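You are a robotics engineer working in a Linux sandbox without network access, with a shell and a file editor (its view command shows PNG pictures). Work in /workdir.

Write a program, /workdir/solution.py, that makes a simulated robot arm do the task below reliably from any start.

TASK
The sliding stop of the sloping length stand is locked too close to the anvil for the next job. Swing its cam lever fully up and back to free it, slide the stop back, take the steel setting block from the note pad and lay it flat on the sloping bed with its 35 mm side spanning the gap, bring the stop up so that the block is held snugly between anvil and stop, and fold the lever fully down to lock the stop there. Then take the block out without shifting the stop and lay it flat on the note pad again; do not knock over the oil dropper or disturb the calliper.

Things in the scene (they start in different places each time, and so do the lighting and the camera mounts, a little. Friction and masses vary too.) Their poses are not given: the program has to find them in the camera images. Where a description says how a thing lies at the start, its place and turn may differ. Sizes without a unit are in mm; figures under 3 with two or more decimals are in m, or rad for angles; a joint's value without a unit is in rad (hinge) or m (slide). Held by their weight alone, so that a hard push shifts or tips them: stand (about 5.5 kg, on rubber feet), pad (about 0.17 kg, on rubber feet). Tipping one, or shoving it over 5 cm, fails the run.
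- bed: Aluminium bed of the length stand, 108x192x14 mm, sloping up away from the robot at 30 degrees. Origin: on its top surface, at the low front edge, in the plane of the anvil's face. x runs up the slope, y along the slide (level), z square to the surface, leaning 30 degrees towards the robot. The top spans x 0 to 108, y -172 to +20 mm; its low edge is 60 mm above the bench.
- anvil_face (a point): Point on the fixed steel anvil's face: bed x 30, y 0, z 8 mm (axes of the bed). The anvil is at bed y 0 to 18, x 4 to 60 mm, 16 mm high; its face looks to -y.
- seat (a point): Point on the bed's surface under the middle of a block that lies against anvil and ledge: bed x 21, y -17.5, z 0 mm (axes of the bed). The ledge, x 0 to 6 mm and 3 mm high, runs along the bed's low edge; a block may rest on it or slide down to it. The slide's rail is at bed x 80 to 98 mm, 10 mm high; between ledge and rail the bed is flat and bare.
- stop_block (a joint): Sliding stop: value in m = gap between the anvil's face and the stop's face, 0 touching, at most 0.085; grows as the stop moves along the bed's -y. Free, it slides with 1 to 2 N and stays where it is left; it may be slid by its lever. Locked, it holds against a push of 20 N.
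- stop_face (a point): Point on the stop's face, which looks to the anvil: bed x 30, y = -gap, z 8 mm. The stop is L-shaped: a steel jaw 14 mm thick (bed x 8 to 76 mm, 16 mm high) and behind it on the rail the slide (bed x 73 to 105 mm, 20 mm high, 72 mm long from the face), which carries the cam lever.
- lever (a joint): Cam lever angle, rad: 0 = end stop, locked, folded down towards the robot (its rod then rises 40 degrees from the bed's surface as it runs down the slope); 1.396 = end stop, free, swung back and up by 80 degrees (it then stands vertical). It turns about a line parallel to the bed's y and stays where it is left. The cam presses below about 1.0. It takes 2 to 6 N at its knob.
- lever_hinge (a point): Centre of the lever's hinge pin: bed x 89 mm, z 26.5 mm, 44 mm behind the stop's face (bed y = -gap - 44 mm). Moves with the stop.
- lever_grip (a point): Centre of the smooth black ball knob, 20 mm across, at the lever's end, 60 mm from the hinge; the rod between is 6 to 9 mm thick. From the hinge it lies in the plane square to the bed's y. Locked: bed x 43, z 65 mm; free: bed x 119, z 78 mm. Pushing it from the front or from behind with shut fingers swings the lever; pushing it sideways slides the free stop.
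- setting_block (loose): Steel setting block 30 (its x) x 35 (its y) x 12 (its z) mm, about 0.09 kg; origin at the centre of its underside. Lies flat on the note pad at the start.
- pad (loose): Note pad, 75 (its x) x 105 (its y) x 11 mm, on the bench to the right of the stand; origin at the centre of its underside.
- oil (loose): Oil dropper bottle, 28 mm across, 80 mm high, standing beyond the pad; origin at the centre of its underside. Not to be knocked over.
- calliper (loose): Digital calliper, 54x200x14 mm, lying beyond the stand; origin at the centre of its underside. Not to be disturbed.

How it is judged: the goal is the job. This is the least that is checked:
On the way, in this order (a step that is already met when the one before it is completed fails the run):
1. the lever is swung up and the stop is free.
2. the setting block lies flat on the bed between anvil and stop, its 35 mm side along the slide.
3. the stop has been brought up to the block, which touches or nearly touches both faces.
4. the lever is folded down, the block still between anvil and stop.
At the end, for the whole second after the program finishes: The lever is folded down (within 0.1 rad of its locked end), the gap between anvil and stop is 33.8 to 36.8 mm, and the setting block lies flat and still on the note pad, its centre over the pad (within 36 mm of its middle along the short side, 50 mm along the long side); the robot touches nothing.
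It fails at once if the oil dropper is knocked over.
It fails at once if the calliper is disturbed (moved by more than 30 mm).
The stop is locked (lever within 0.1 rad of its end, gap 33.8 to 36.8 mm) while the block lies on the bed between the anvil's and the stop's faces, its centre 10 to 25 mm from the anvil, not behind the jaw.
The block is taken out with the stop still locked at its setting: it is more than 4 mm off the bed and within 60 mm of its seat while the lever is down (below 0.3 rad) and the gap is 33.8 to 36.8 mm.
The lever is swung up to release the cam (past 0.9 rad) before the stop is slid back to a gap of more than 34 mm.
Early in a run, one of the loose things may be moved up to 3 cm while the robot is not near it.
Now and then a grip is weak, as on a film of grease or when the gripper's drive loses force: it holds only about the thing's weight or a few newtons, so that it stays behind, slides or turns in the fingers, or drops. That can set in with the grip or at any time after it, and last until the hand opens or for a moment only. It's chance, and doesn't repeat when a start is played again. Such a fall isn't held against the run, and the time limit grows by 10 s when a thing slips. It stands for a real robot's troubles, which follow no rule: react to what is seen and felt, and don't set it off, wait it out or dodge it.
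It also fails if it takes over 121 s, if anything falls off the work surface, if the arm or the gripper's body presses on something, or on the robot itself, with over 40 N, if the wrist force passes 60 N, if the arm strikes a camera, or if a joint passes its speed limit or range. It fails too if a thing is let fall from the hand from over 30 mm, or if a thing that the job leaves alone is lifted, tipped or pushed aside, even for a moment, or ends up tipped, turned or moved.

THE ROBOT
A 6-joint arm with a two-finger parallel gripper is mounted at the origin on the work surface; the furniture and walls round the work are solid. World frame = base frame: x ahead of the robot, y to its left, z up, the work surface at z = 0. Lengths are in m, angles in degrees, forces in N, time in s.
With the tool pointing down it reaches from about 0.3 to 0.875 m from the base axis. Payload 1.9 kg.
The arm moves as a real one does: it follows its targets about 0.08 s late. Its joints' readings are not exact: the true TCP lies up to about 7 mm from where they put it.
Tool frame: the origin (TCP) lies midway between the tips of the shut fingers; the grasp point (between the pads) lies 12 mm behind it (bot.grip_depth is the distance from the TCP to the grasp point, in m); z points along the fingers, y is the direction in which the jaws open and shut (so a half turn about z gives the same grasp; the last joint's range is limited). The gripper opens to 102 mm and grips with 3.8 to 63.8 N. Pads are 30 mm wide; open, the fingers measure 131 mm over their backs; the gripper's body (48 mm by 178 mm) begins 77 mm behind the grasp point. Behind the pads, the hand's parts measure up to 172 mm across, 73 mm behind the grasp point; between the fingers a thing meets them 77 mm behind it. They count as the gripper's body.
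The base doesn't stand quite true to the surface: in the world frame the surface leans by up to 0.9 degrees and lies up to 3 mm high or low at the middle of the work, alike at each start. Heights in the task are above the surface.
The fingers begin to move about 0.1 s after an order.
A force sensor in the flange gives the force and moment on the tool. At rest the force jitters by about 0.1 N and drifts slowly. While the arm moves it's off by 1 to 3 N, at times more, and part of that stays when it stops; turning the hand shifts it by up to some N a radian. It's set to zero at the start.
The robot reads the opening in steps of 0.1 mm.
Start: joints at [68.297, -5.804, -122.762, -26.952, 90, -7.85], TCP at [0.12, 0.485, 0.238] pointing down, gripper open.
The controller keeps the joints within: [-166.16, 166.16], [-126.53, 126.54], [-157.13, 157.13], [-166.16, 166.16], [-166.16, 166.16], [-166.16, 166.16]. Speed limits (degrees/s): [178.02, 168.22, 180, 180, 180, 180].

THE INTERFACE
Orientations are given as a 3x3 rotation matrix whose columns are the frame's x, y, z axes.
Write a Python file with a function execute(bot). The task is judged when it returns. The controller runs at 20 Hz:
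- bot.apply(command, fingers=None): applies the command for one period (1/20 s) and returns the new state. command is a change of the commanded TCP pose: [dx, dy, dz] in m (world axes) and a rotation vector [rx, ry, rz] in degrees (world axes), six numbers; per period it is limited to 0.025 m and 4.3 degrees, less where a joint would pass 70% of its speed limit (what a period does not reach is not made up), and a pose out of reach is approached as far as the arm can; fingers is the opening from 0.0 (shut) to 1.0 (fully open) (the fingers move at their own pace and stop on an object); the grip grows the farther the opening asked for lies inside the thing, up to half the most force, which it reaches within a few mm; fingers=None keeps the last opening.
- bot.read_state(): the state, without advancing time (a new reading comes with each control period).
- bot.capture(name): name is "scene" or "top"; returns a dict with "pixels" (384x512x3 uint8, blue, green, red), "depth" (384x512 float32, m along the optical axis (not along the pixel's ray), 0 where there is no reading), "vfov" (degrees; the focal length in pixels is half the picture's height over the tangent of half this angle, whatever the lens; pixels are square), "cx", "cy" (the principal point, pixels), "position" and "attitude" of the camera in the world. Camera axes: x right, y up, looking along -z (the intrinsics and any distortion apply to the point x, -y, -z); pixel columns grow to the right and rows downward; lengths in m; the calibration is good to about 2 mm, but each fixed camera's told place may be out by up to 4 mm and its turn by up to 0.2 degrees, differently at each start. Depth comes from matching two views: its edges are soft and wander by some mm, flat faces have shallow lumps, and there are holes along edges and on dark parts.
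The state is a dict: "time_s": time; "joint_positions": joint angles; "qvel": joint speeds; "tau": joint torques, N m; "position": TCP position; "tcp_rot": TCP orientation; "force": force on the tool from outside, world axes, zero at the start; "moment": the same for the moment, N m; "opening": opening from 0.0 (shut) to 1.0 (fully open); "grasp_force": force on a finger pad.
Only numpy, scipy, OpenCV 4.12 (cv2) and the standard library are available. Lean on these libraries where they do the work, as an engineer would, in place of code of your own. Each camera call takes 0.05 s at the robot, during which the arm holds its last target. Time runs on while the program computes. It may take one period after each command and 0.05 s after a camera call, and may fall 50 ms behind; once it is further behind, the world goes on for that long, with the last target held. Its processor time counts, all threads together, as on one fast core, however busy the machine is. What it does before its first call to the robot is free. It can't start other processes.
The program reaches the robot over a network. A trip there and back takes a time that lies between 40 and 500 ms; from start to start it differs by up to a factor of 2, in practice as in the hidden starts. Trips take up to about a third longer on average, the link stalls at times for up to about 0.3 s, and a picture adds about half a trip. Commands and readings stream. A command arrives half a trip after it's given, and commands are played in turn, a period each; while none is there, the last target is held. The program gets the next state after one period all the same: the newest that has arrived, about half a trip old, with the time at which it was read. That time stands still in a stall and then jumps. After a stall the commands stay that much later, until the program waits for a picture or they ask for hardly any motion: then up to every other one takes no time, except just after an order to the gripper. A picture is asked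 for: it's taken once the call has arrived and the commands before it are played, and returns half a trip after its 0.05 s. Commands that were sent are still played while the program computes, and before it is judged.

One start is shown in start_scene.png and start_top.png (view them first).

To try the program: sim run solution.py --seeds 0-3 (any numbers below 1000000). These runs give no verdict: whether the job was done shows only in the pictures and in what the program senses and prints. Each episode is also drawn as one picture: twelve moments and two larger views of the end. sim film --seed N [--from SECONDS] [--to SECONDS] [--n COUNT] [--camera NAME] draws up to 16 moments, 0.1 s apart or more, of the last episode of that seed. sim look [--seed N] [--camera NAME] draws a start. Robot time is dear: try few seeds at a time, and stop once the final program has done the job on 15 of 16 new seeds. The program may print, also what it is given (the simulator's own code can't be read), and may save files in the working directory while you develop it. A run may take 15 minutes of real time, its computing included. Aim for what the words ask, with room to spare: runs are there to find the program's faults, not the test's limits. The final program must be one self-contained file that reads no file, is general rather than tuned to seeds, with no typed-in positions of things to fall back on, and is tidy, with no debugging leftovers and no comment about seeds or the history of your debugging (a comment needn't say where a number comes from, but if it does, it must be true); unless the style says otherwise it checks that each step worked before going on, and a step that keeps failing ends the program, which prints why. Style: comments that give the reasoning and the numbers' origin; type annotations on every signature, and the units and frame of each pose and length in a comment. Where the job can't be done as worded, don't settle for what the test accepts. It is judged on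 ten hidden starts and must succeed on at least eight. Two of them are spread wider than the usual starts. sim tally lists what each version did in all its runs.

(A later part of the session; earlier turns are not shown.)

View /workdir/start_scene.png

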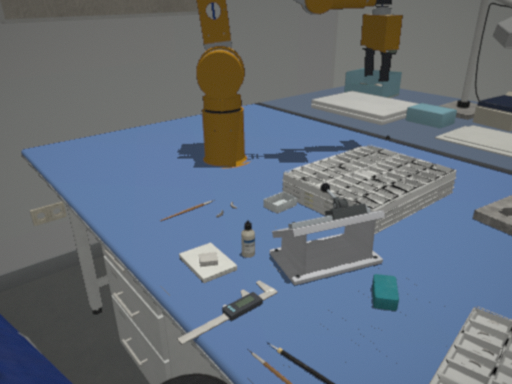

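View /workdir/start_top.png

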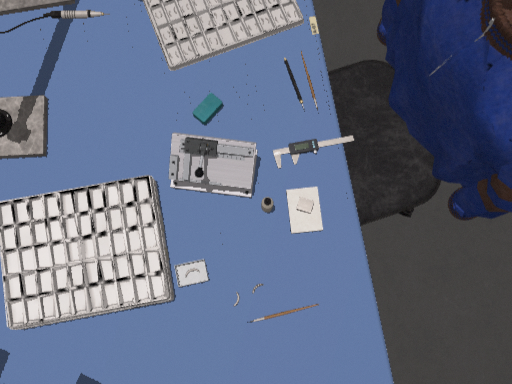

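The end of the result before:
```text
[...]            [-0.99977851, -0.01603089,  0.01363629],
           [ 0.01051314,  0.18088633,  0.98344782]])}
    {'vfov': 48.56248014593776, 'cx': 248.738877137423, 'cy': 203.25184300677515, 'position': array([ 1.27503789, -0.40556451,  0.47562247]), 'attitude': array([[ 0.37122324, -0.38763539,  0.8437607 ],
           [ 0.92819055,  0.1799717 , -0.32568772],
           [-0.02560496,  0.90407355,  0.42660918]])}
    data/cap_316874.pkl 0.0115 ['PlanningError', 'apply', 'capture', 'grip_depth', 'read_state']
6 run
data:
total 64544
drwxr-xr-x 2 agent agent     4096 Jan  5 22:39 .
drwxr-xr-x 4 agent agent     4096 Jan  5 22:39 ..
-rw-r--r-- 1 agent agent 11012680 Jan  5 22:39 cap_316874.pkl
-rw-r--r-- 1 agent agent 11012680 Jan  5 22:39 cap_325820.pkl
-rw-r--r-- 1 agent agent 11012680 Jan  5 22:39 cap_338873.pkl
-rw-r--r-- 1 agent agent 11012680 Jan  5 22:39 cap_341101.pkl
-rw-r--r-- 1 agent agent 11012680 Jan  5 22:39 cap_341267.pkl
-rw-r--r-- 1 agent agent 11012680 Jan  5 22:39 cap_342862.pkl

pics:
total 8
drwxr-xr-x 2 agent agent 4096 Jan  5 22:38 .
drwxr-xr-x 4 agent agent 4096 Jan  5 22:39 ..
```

```bash
cd /workdir; i=0; for n in 338873 341101 325820 341267 342862 316874; do mv data/cap_$n.pkl data/s$i.pkl; i=$((i+1)); done
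cat > v1.py <<'E'
import pickle, numpy as np, cv2
T=[];S=[]
for i in range(6):
    d=pickle.load(open(f'data/s{i}.pkl','rb'))
    T.append(d['top'][0]['pixels']);S.append(d['scene'][0]['pixels'])
cv2.imwrite('pics/tops.png',np.vstack([np.hstack(T[:3]),np.hstack(T[3:])]))
cv2.imwrite('pics/scenes.png',np.vstack([np.hstack(S[:3]),np.hstack(S[3:])]))
E
python3 v1.py; sim look --seed 0; sim look --seed 0 --camera foo; ls pics
```

View /workdir/pics/tops.png

View /workdir/pics/scenes.png

```text
picture: /workdir/pics/look_1.png
look_1.png
scenes.png
tops.png
refused: cameras: scene, top
```

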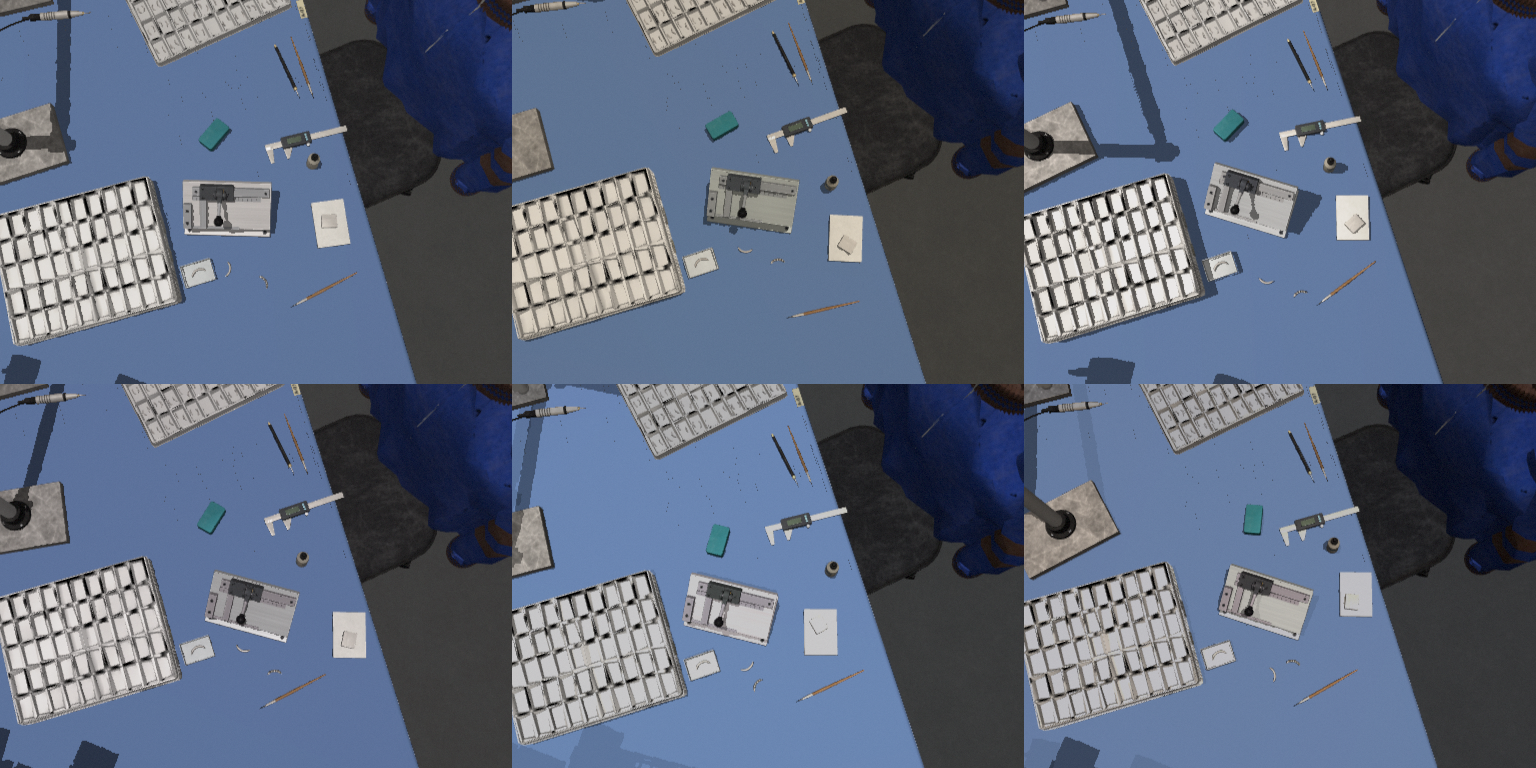

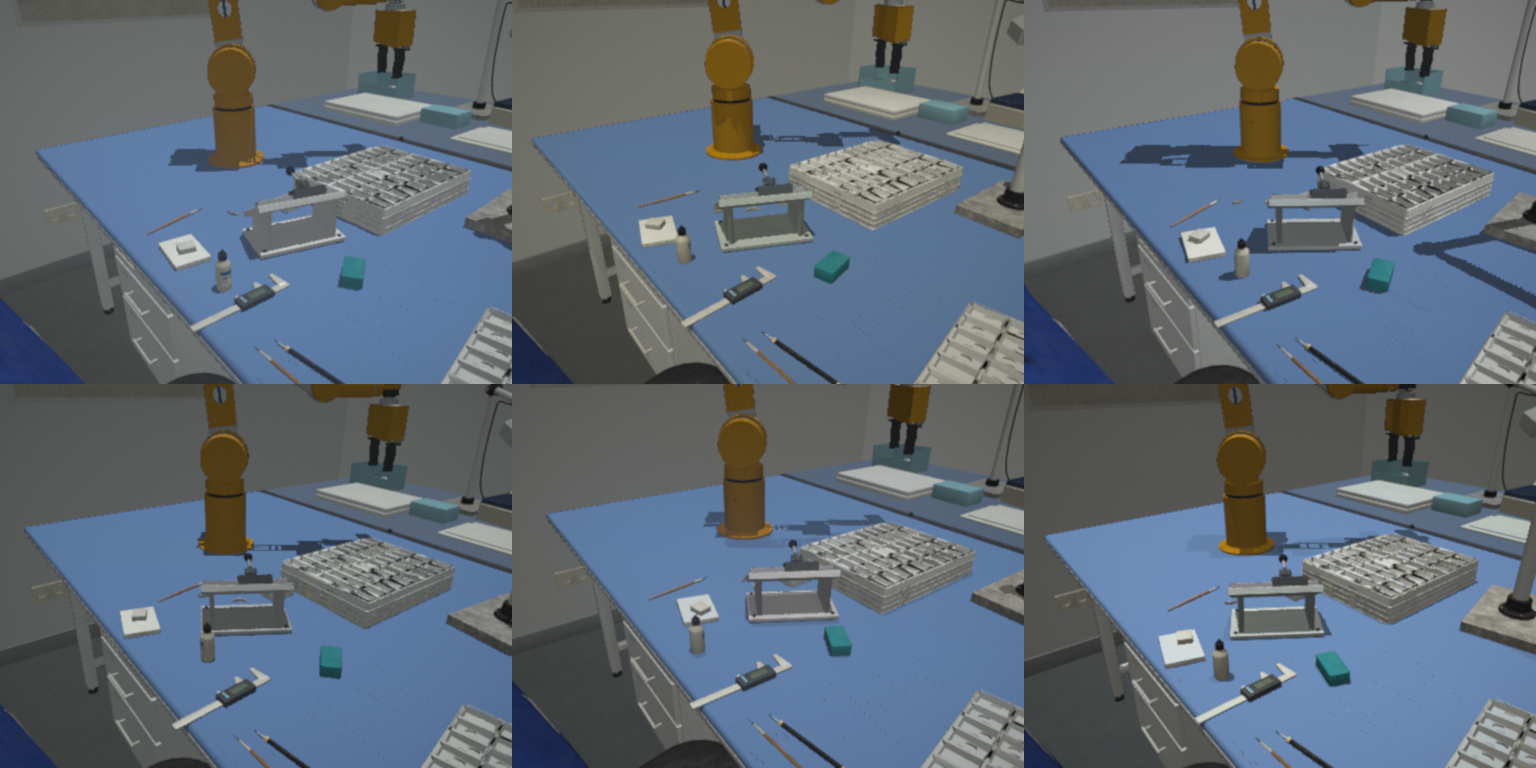

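```bash
cd /workdir; cat > u.py <<'E'
import pickle, numpy as np, cv2
def load(i): return pickle.load(open(f'data/s{i}.pkl','rb'))
def cloud(c,depth=None):
    d=c['depth'] if depth is None else depth
    f=192/np.tan(np.radians(c['vfov'])/2)
    v,u=np.mgrid[:384,:512]
    P=np.stack([(u-c['cx'])/f*d,-(v-c['cy'])/f*d,-d],-1)@c['attitude'].T+c['position']
    P[d<=0]=np.nan
    return P
def proj(c,P):
    f=192/np.tan(np.radians(c['vfov'])/2)
    q=(P-c['position'])@c['attitude']
    return np.stack([c['cx']+f*q[...,0]/-q[...,2],c['cy']-f*q[...,1]/-q[...,2]],-1)
E
cat > v2.py <<'E'
from u import *
rows=[]
for i in (0,3,4):
    d=load(i);c=d['top'][0];P=cloud(c)
    sl=np.s_[160:270,165:375]
    a=cv2.resize(c['pixels'][sl],None,fx=4,fy=4,interpolation=cv2.INTER_CUBIC)
    h=np.nan_to_num(P[...,2][sl],nan=-1)
    hh=cv2.applyColorMap(np.clip((h+.01)/.16*255,0,255).astype('u1'),cv2.COLORMAP_TURBO);hh[h==-1]=0
    rows.append(np.hstack([a,cv2.resize(hh,None,fx=4,fy=4,interpolation=cv2.INTER_NEAREST)]))
    D=np.array([k['depth'] for k in d['top']]); print('temporal sd',np.median(D[:,100:150,100:180].std(0)), 'pix',np.array([k['pixels'] for k in d['top']])[:,100:150,100:180].std(0).mean())
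    for n in ('top','scene'):
        P=cloud(d[n][0]).reshape(-1,3);P=P[(abs(P[:,2])<.02)&(P[:,0]>.3)&(P[:,0]<.9)&(abs(P[:,1]+.1)<.3)]
        for k in range(5):
            A=np.c_[P[:,:2]-[.55,-.15],np.ones(len(P))];w=np.linalg.lstsq(A,P[:,2],rcond=None)[0];r=P[:,2]-A@w;P=P[abs(r)<2.5*r.std()]
        print(n,w,r.std())
cv2.imwrite('pics/z.png',np.vstack(rows))
E
python3 v2.py
```

View /workdir/pics/z.png

View /workdir/pics/look_1.png

```text
temporal sd 0.0026174216 pix 0.8679594155231216
top [-0.0090762  -0.01022457  0.00232702] 0.0036711565523598988
scene [-0.01011549 -0.0066963   0.00497959] 0.0014960675163684784
temporal sd 0.0026919106 pix 0.8666104814920184
top [-0.00862038 -0.01288055 -0.00077232] 0.003702392940056399
scene [-0.00551099 -0.01189085 -0.00337429] 0.0015813009952283645
temporal sd 0.0026373982 pix 0.8400609072433117
top [-0.01212034 -0.00819199 -0.00565986] 0.0036227458581642256
scene [-0.00769135 -0.01104138  0.00180363] 0.0015866025724987703
```

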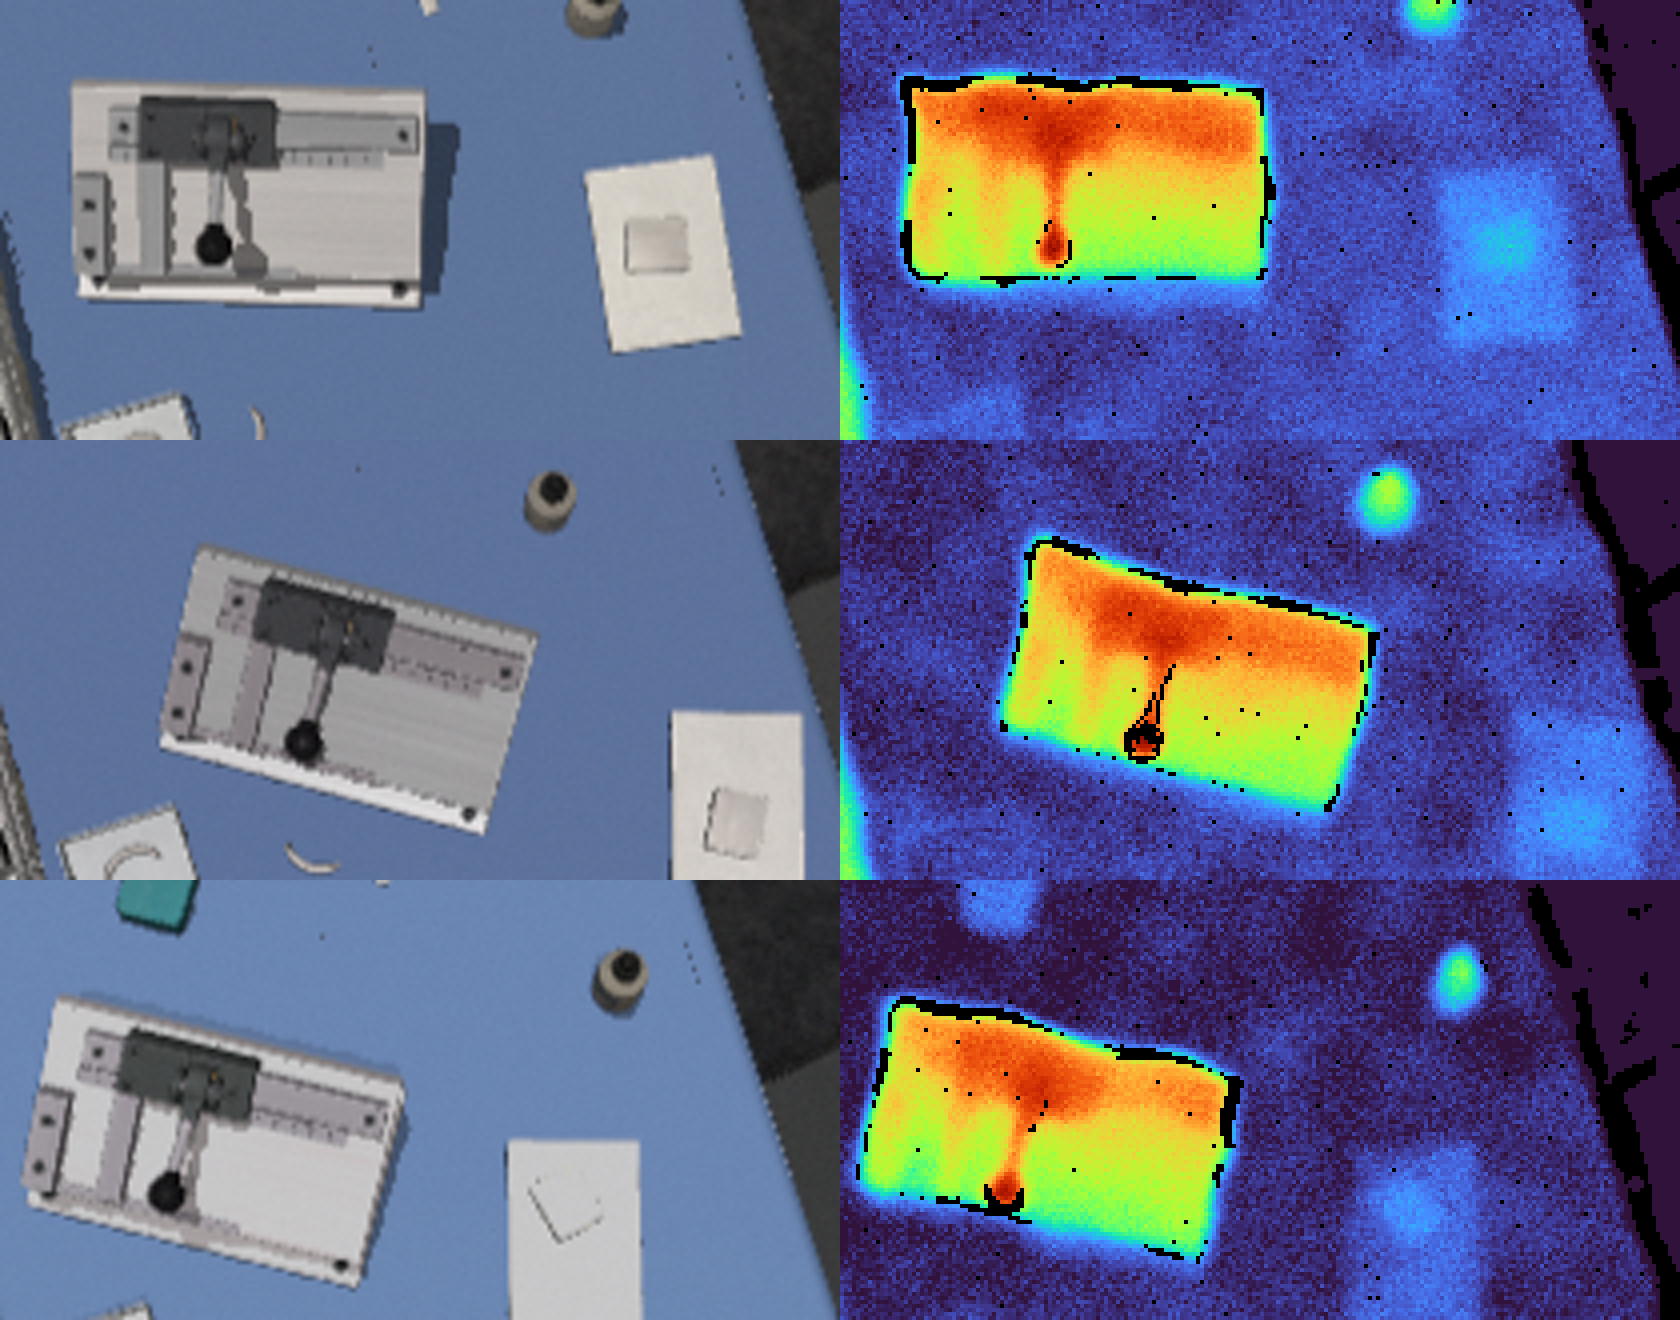

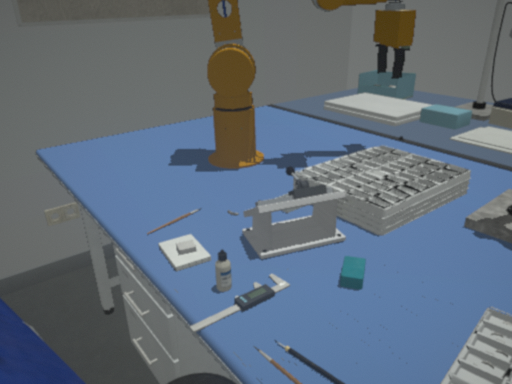

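```bash
cd /workdir; cat > v3.py <<'E'
from u import *
rows=[];r2=[];r3=[]
for i in range(6):
    d=load(i);c=d['top'][0];P=cloud(c)
    im=c['pixels'].astype('f4');g=(im[...,2]/ (im[...,0]+1)>.85)&(im[...,2]>100)
    n,l,st,ce=cv2.connectedComponentsWithStats(g.astype('u1'))
    k=[k for k in range(1,n) if 1200<st[k,4]<1700 and ce[k][0]>280][0]
    u,v=ce[k].astype(int)
    rows.append(cv2.resize(c['pixels'][v-30:v+30,u-30:u+30],None,fx=5,fy=5,interpolation=cv2.INTER_NEAREST))
    p=np.nanmean(P[l==k],0);s=d['scene'][0];u,v=proj(s,p).astype(int);print(p)
    r2.append(cv2.resize(s['pixels'][v-30:v+30,u-30:u+30],None,fx=5,fy=5,interpolation=cv2.INTER_NEAREST))
    h=np.nan_to_num(cloud(s)[v-30:v+30,u-30:u+30,2],nan=-1)
    r3.append(cv2.resize(cv2.applyColorMap(np.clip((h+.005)/.04*255,0,255).astype('u1'),cv2.COLORMAP_TURBO),None,fx=5,fy=5,interpolation=cv2.INTER_NEAREST))
cv2.imwrite('pics/z.png',np.vstack([np.hstack(r) for r in (rows,r2,r3)]))
a=load(2)['scene'][0]['pixels']
cv2.imwrite('pics/z2.png',np.hstack([cv2.resize(a[0:110,350:450],None,fx=7,fy=7,interpolation=cv2.INTER_CUBIC),cv2.resize(a[155:265,230:350],None,fx=7,fy=7,interpolation=cv2.INTER_CUBIC)]))
E
python3 v3.py
```

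View /workdir/pics/z.png

View /workdir/pics/z2.png

```text
[ 0.5127147  -0.29661122  0.01633606]
[ 0.44249937 -0.32133249  0.00858288]
[ 0.50265638 -0.30420857  0.01951399]
[ 0.42547844 -0.34980023  0.01338928]
[ 0.45892116 -0.26448083  0.00752509]
[ 0.53172267 -0.31963238  0.00407216]
```

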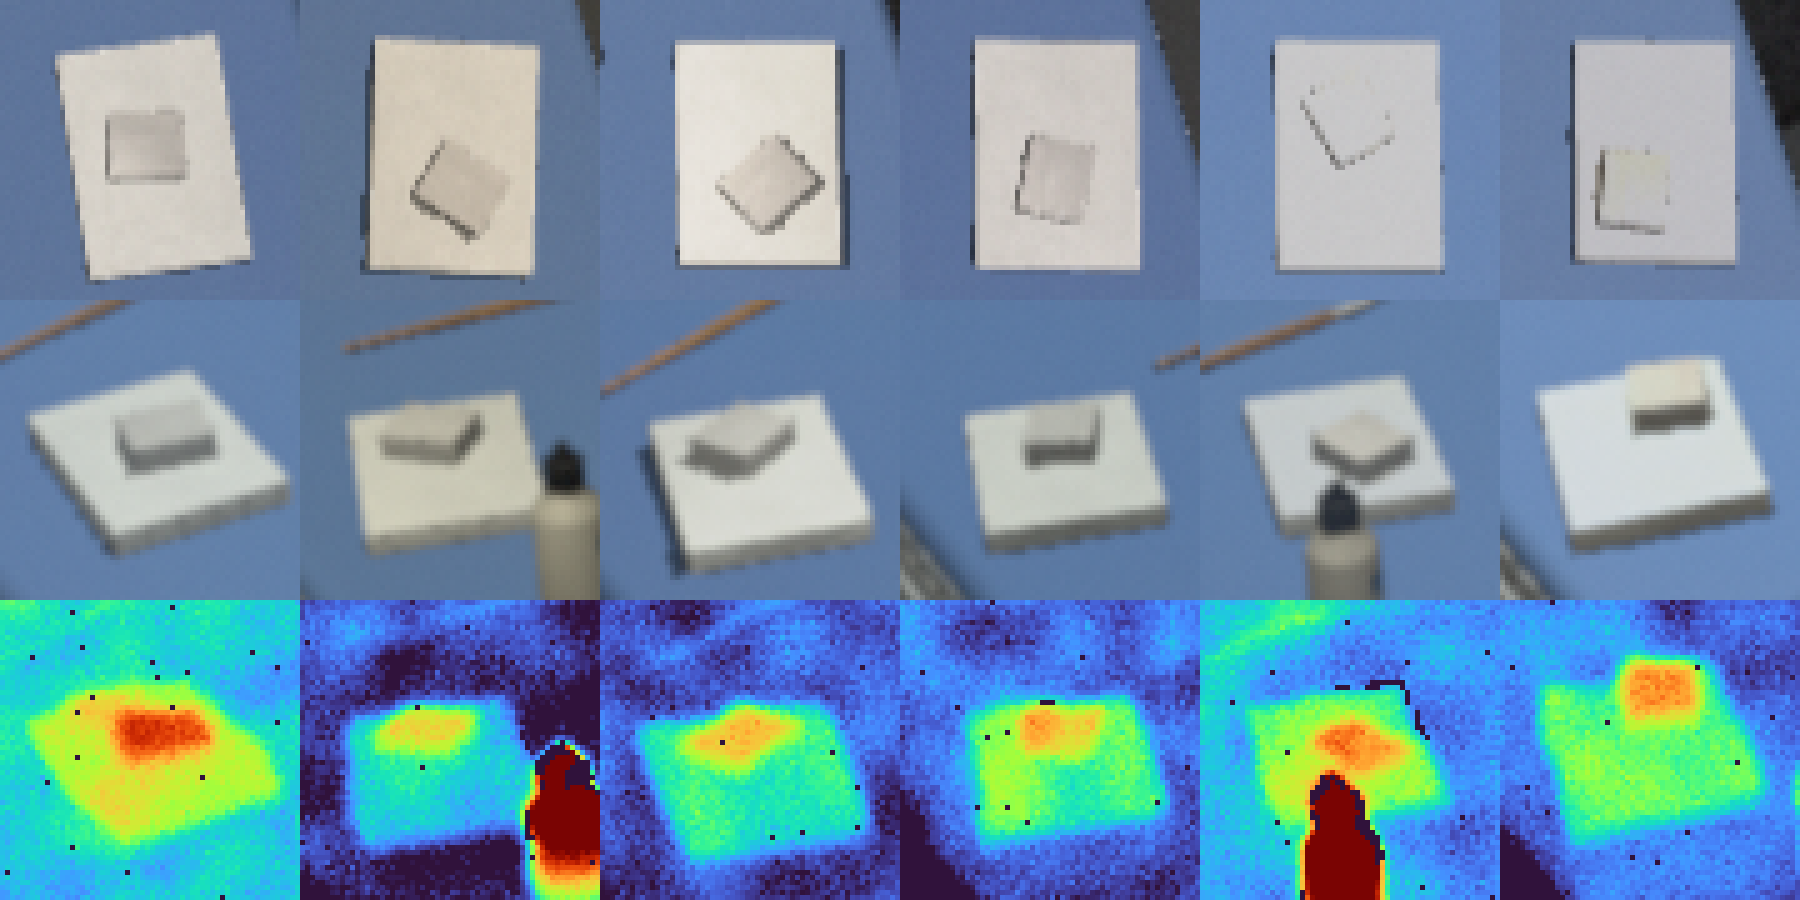

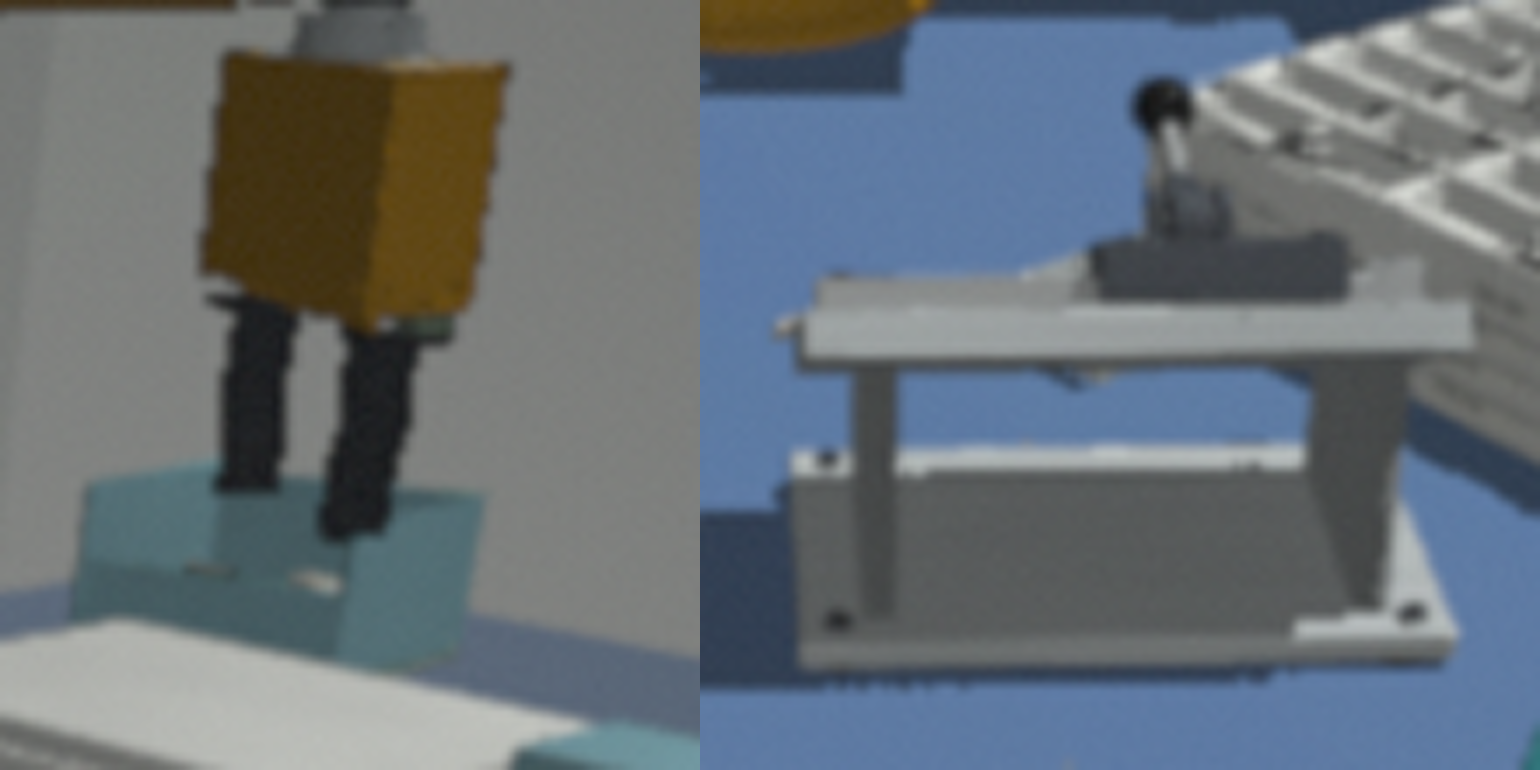

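```bash
cd /workdir; cat > p_head.py <<'E'
"""Set the length stand's sliding stop with the setting block, then put the block back.

The cameras place things to about 1 cm in the arm's own coordinates, but the 30 mm fingers
must enter a 35 mm gap. So things are found by sight, and the stand is then located by touch.

Units: m, s, N and rad unless a comment says otherwise. Frames:
  world  the arm's base frame, as the arm's own readings give it;
  bench  the world frame levelled so that the work surface is z = 0 (all vision is done in it);
  bed    the task's bed frame: x up the slope, y along the slide, z out of the surface.
"""
from __future__ import annotations

import itertools
from typing import Any, Callable, NamedTuple, Optional, Sequence

import cv2
import numpy as np
from scipy.spatial.transform import Rotation

Array = np.ndarray
X, Y, Z = np.eye(3)

# From the task's description; lengths in m, bed frame.
SLOPE = np.radians(30)
BED_LOW, BED_HIGH = np.array([0.0, -0.172, -0.014]), np.array([0.108, 0.020, 0.0])
BED_EDGE_HEIGHT = 0.060  # the bed's origin above the bench
LEDGE_WIDTH = 0.006
SEAT = np.array([0.021, -0.0175, 0.0])
HINGE_X, HINGE_Z, HINGE_BEHIND_FACE = 0.089, 0.0265, 0.044
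LEVER_LENGTH, KNOB_RADIUS = 0.060, 0.010
LEVER_RISE, LEVER_FREE = np.radians(40), 1.396  # rad: locked rod above the bed; full swing
# Sizes in m, each in the thing's own frame.
BLOCK = np.array([0.030, 0.035, 0.012])
PAD = np.array([0.075, 0.105, 0.011])


class StepFailed(Exception):
    """A step of the job could not be done; the message says why."""


class Pose(NamedTuple):
    """A frame within a parent frame: its origin (m) and its axes as columns."""

    pos: Array
    rot: Array

    def at(self, local: Sequence[float] | Array) -> Array:
        """Points (m) of this frame, in the parent frame."""
        return np.asarray(local) @ self.rot.T + self.pos

    def local(self, points: Array) -> Array:
        """Points (m) of the parent frame, in this frame."""
        return (points - self.pos) @ self.rot

    def carry(self, child: Pose) -> Pose:
        """A pose given in this frame, in the parent frame."""
        return Pose(self.at(child.pos), self.rot @ child.rot)

    def shifted(self, shift: Array) -> Pose:
        """The pose moved by shift (m, parent frame)."""
        return Pose(self.pos + shift, self.rot)


def turn(vector: Array) -> Array:
    """Rotation matrix of a rotation vector (rad)."""
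    return Rotation.from_rotvec(vector).as_matrix()


def turn_between(start: Array, end: Array) -> Array:
    """Rotation vector (rad, parent axes) that takes one orientation to another."""
    return Rotation.from_matrix(end @ start.T).as_rotvec()


def heading(vector: Array) -> float:
    """Direction (rad) of a vector about z."""
    return float(np.arctan2(vector[1], vector[0]))


def norm(vector: Array) -> float:
    """Length of a vector."""
    return float(np.linalg.norm(vector))


def knob_at(gap: float, angle: float) -> Array:
    """Centre of the knob (m, bed frame) for a gap (m) and a lever angle (rad)."""
    rise = LEVER_RISE + angle
    return np.array([HINGE_X - LEVER_LENGTH * np.cos(rise), -gap - HINGE_BEHIND_FACE,
                     HINGE_Z + LEVER_LENGTH * np.sin(rise)])


E
cat > p_vis.py <<'E'
# ---------------------------------------------------------------------------- vision

class Camera:
    """A fixed camera with its latest picture, registered to the bench frame."""

    def __init__(self, shot: dict[str, Any]) -> None:
        self.focal = shot["depth"].shape[0] / 2 / np.tan(np.radians(shot["vfov"]) / 2)  # pixels
        self.centre = np.array([shot["cx"], shot["cy"]])
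        rows, cols = np.indices(shot["depth"].shape)
        self.rays = np.dstack([(cols - shot["cx"]) / self.focal, (shot["cy"] - rows) / self.focal,
                               -np.ones(rows.shape)])
        # Camera pose (m): world frame as told, bench frame after level().
        self.pose = Pose(np.array(shot["position"]), np.array(shot["attitude"]))
        self.update(shot)

    def update(self, shot: dict[str, Any]) -> None:
        """Take in a new picture and its colour structure tensor (xx, xy, yy)."""
        self.pixels = shot["pixels"].astype(np.float32)
        self.depth = shot["depth"]
        gx = cv2.Scharr(self.pixels, -1, 1, 0, scale=1 / 32)
        gy = cv2.Scharr(self.pixels, -1, 0, 1, scale=1 / 32)
        mean = np.full((1, 3), 1 / 3)
        self.tensor = cv2.merge([cv2.transform(g, mean) for g in (gx * gx, gx * gy, gy * gy)])

    def cloud(self) -> Array:
        """The point (m, bench frame) of every pixel; holes are put 1 m under the bench."""
        points = self.pose.at((self.rays * self.depth[..., None]).reshape(-1, 3))
        points[self.depth.ravel() <= 0, 2] = -1.0
        return points.reshape(self.rays.shape)

    def project(self, points: Array) -> Array:
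        """Pixel (column, row) of points (m, bench frame)."""
        local = self.pose.local(points)
        return self.centre + self.focal * local[..., :2] / local[..., 2:] * [-1, 1]

    def on_level(self, mask: Array, height: float) -> Array:
        """Where the masked pixels' rays meet a level (m, bench frame)."""
        rays = self.rays[mask] @ self.pose.rot.T
        return self.pose.pos + rays * (height - self.pose.pos[2]) / rays[:, 2:]

    def level(self, middle: Array) -> Array:
        """Make the surface round middle (m, world) z = 0; return its lean as a rotation vector."""
        points = self.cloud()[::2, ::2].reshape(-1, 3) - middle
        points = points[np.hypot(points[:, 0], points[:, 1]) < 0.35]
        basis = np.c_[points[:, :2], np.ones(len(points))]
        plane = np.zeros(3)
        for band in (0.025, 0.012, 0.008, 0.007):  # m; narrows to twice the depth noise
            near = np.abs(points[:, 2] - basis @ plane) < band
            plane = np.linalg.lstsq(basis[near], points[near, 2], rcond=None)[0]
        lean = np.array([plane[1], -plane[0], 0.0])
        surface = Pose(middle + plane[2] * Z, turn(lean))
        self.pose = Pose(surface.local(self.pose.pos) + middle, surface.rot.T @ self.pose.rot)
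        return lean

    def pale(self) -> Array:
        """Mask of white, grey and steel things: the bench has far less red than blue."""
        blue, red = self.pixels[..., 0], self.pixels[..., 2]
        return (red > 0.82 * blue) & (red > 70)


def sample(image: Array, pixels: Array) -> Array:
    """Bilinear look-up of an (n, m, 2) array of pixel positions."""
    return cv2.remap(image, pixels.astype(np.float32), None, cv2.INTER_LINEAR)


def blobs(mask: Array, opening: int, least: int) -> list[Array]:
    """The mask's parts of at least `least` pixels, less whatever is thinner than `opening`."""
    kernel = np.ones((opening, opening), np.uint8)
    clean = cv2.morphologyEx(mask.astype(np.uint8), cv2.MORPH_OPEN, kernel)
    count, labels, stats, _ = cv2.connectedComponentsWithStats(clean, connectivity=4)
    return [labels == k for k in range(1, count) if stats[k, cv2.CC_STAT_AREA] >= least]


def rectangle(points: Array) -> tuple[Pose, Array]:
    """Smallest rectangle round points: pose (bench frame, z = 0, x the short side), sides (m)."""
    centre, sides, degrees = cv2.minAreaRect(points[:, :2].astype(np.float32))
    yaw = np.radians(degrees + (90 if sides[0] > sides[1] else 0))
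    return Pose(np.array([*centre, 0.0]), turn(yaw * Z)), np.sort(sides)


def resting_box(size: Array) -> tuple[Array, Array]:
    """Low and high corner (m) of a box whose origin is the centre of its underside."""
    return size * [-0.5, -0.5, 0.0], size * [0.5, 0.5, 1.0]


def visible_edges(box: tuple[Array, Array], eye: Array) -> tuple[Array, Array]:
    """Points 3 mm apart on a box's edges seen from eye, and their directions (m, box frame)."""
    low, high = box
    facing = (eye < low, eye > high)
    points, directions = [], []
    for axis, i, j in itertools.product(range(3), (0, 1), (0, 1)):
        first, second = (axis + 1) % 3, (axis + 2) % 3
        if facing[i][first] or facing[j][second]:
            along = np.arange(low[axis] + 0.0015, high[axis], 0.003)
            edge = np.empty((len(along), 3))
            edge[:, axis], edge[:, first], edge[:, second] = along, box[i][first], box[j][second]
            points.append(edge)
            directions += [axis] * len(along)
    return np.vstack(points), np.eye(3)[directions]


def edge_scores(camera: Camera, box: tuple[Array, Array], pose: Pose, shifts: Array) -> Array:
    """How well the picture's edges match a box at pose plus each shift (m, bench frame)."""
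    points, directions = visible_edges(box, pose.local(camera.pose.pos))
    pixels = camera.project(pose.at(points))
    tangent = camera.project(pose.at(points + 0.003 * directions)) - pixels
    length = np.linalg.norm(tangent, axis=1)
    tx, ty = tangent.T / length
    moves = camera.project(pose.pos + shifts) - camera.project(pose.pos)
    tensor = sample(camera.tensor, pixels + moves[:, None])
    across = np.einsum("spk,kp->sp", tensor, np.float32([ty * ty, -2 * tx * ty, tx * tx]))
    # The root of the gradient, so that a whole faint outline outweighs a bit of a strong one.
    return np.sqrt(np.sqrt(np.maximum(across, 0))) @ length / length.sum()


def fit_box(cameras: Sequence[Camera], box: tuple[Array, Array], guess: Pose, reach: float,
            swing: float, ground: Array = np.eye(3)) -> tuple[Pose, float]:
    """Best pose (bench frame) and score of a box within reach (m) and swing (rad) of guess.

    The box slides in the xy plane of the axes `ground` and turns about their z.
    """
    # The first grid is just finer than a pixel (2 mm) at the box's corners; the second refines it.
    step = 0.0015
    turn_step = 2 * step / norm(box[1] - box[0])
    best, best_score = guess, 0.0
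    for _ in range(2):
        ticks = step * np.arange(-round(reach / step), round(reach / step) + 1)
        shifts = np.array(list(itertools.product(ticks, ticks))) @ ground[:, :2].T
        start, count = best, round(swing / turn_step)
        for angle in turn_step * np.arange(-count, count + 1):
            pose = Pose(start.pos, turn(angle * ground[:, 2]) @ start.rot)
            scores = np.mean([edge_scores(camera, box, pose, shifts) for camera in cameras], axis=0)
            if scores.max() > best_score:
                best, best_score = pose.shifted(shifts[scores.argmax()]), float(scores.max())
        reach, swing, step, turn_step = step, turn_step, step / 5, turn_step / 5
    return best, best_score


def find_bed(top: Camera) -> Pose:
    """Pose of the bed (bench frame): the raised thing of its size that slopes like it."""
    cloud = top.cloud()
    outline = (BED_HIGH - BED_LOW)[:2] * [np.cos(SLOPE), 1]
    for mask in blobs((cloud[..., 2] > 0.045) & (cloud[..., 2] < 0.2), 3, 2500):
        points = cloud[mask]
        area, sides = rectangle(points)
        basis = np.c_[points[:, :2], np.ones(len(points))]
        rise = np.linalg.lstsq(basis, points[:, 2], rcond=None)[0][:2] @ area.rot[:2, 0]
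        if np.abs(sides - outline).max() < 0.03 and abs(rise) > np.tan(SLOPE) / 2:
            level = Pose(area.pos, turn(heading(area.rot[:, 0] * rise) * Z))
            origin = level.at([-outline[0] / 2, -(BED_LOW[1] + BED_HIGH[1]) / 2, BED_EDGE_HEIGHT])
            guess = Pose(origin, level.rot @ turn(-SLOPE * Y))
            return fit_box([top], (BED_LOW, BED_HIGH), guess, 0.009, np.radians(5))[0]
    raise StepFailed("the length stand is not to be seen")


def find_pad(top: Camera) -> Pose:
    """Pose of the note pad (bench frame): the low, pale rectangle of its size."""
    height = top.cloud()[..., 2]
    for mask in blobs(top.pale(), 7, 900):
        guess, sides = rectangle(top.on_level(mask, PAD[2]))
        if np.abs(sides - PAD[:2]).max() < 0.012 and abs(np.median(height[mask]) - PAD[2]) < 0.012:
            return fit_box([top], resting_box(PAD), guess, 0.006, np.radians(5))[0]
    raise StepFailed("the note pad is not to be seen")


E
cat > t1.py <<'E'
exec(open('p_head.py').read()+open('p_vis.py').read())
from u import load
import time,sys
def draw(cam,items,c,r=30,k=5):
    u,v=cam.project(c).astype(int)
    im=cv2.resize(cam.pixels[v-r:v+r,u-r:u+r].astype('u1'),None,fx=k,fy=k,interpolation=cv2.INTER_CUBIC)
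    for box,pose in items:
        for p in cam.project(pose.at(visible_edges(box,pose.local(cam.pose.pos))[0])):
            cv2.circle(im,tuple(np.round((p-[u-r,v-r]+.5)*k-.5).astype(int).tolist()),1,(0,0,255),-1)
    return im
if __name__=='__main__':
  cols=[]
  for i in range(6):
    d=load(i);t=time.process_time();top=Camera(d['top'][0]);sc=Camera(d['scene'][0])
    ax=top.pose.rot[:,2];mid=top.pose.pos-ax*top.pose.pos[2]/ax[2]
    l1=top.level(mid);l2=sc.level(mid)
    bed=find_bed(top);pad=find_pad(top)
    p2,s=fit_box([sc],resting_box(PAD),pad,0.024,0)
    b2,s=fit_box([sc],(BED_LOW,BED_HIGH),bed,0.021,0.02)
    sc.pose=sc.pose.shifted(pad.pos-p2.pos);t1=time.process_time()
    blk,s=fit_box([top,sc],resting_box(BLOCK),pad.shifted(PAD[2]*Z),0.036,np.pi/2,pad.rot)
    t2=time.process_time()
    alt,s2=fit_box([top,sc],resting_box(BLOCK),Pose(blk.pos,turn(Z*np.pi/2)@blk.rot),0.005,.2,pad.rot)
    np.set_printoptions(precision=4,suppress=True)
    print(i,l1,l2,bed.pos,round(np.degrees(heading(bed.rot[:,0])),2),round(np.degrees(heading(b2.rot[:,0])),2),pad.pos-p2.pos,bed.pos-b2.pos,pad.local(blk.pos),round(s,2),round(s2,2),round(t1-t,2),round(t2-t1,2))
    it=[(resting_box(PAD),pad),(resting_box(BLOCK),blk)]
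    an=[((BED_LOW,BED_HIGH),bed),((np.array([.004,0,0]),np.array([.06,.018,.016])),bed)]
    cols.append(np.vstack([draw(top,it,pad.pos),draw(sc,it,pad.pos),draw(top,an,bed.at([.05,-.076,0]),50,3),draw(sc,an,bed.at([.05,-.076,0]),50,3)]))
  cv2.imwrite('pics/z.png',np.hstack(cols))
E
OMP_NUM_THREADS=1 python3 t1.py
```

View /workdir/pics/z.png

```text
0 [-0.0111  0.0084  0.    ] [-0.0067  0.0107  0.    ] [0.4906 0.0152 0.06  ] -1.41 -0.64 [ 0.0048 -0.0021  0.    ] [ 0.0045 -0.003   0.    ] [ 0.0027 -0.0027  0.011 ] 4.17 3.74 0.13 0.48
1 [-0.008   0.0079  0.    ] [-0.0059  0.0079  0.    ] [ 0.4947 -0.0277  0.06  ] -9.91 -8.98 [0.0018 0.0045 0.    ] [0.0048 0.0036 0.    ] [-0.0021  0.0141  0.011 ] 4.47 4.26 0.12 0.47
2 [-0.007  0.008  0.   ] [-0.0062  0.0059  0.    ] [0.5189 0.0172 0.06  ] -18.17 -17.71 [ 0.0048 -0.0012  0.    ] [0.003  0.0003 0.    ] [-0.0036  0.0147  0.011 ] 4.66 4.39 0.12 0.48
3 [-0.0132  0.0089  0.    ] [-0.0114  0.0061  0.    ] [ 0.4608 -0.0398  0.06  ] -14.76 -15.85 [ 0.0009 -0.0039  0.    ] [-0.0024 -0.0048  0.    ] [0.0042 0.0129 0.011 ] 4.5 4.11 0.11 0.47
4 [-0.0082  0.0111  0.    ] [-0.0106  0.008   0.    ] [0.4834 0.0254 0.06  ] -16.73 -15.17 [-0.0003  0.0021  0.    ] [-0.0006  0.0045  0.    ] [ 0.0042 -0.0144  0.011 ] 3.94 3.75 0.11 0.45
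5 [-0.0145  0.008   0.    ] [-0.0098  0.0085  0.    ] [ 0.4876 -0.0196  0.06  ] -18.68 -18.83 [ 0.0009 -0.0003  0.    ] [-0.0003  0.0003  0.    ] [0.0108 0.0204 0.011 ] 4.64 4.42 0.11 0.45
```

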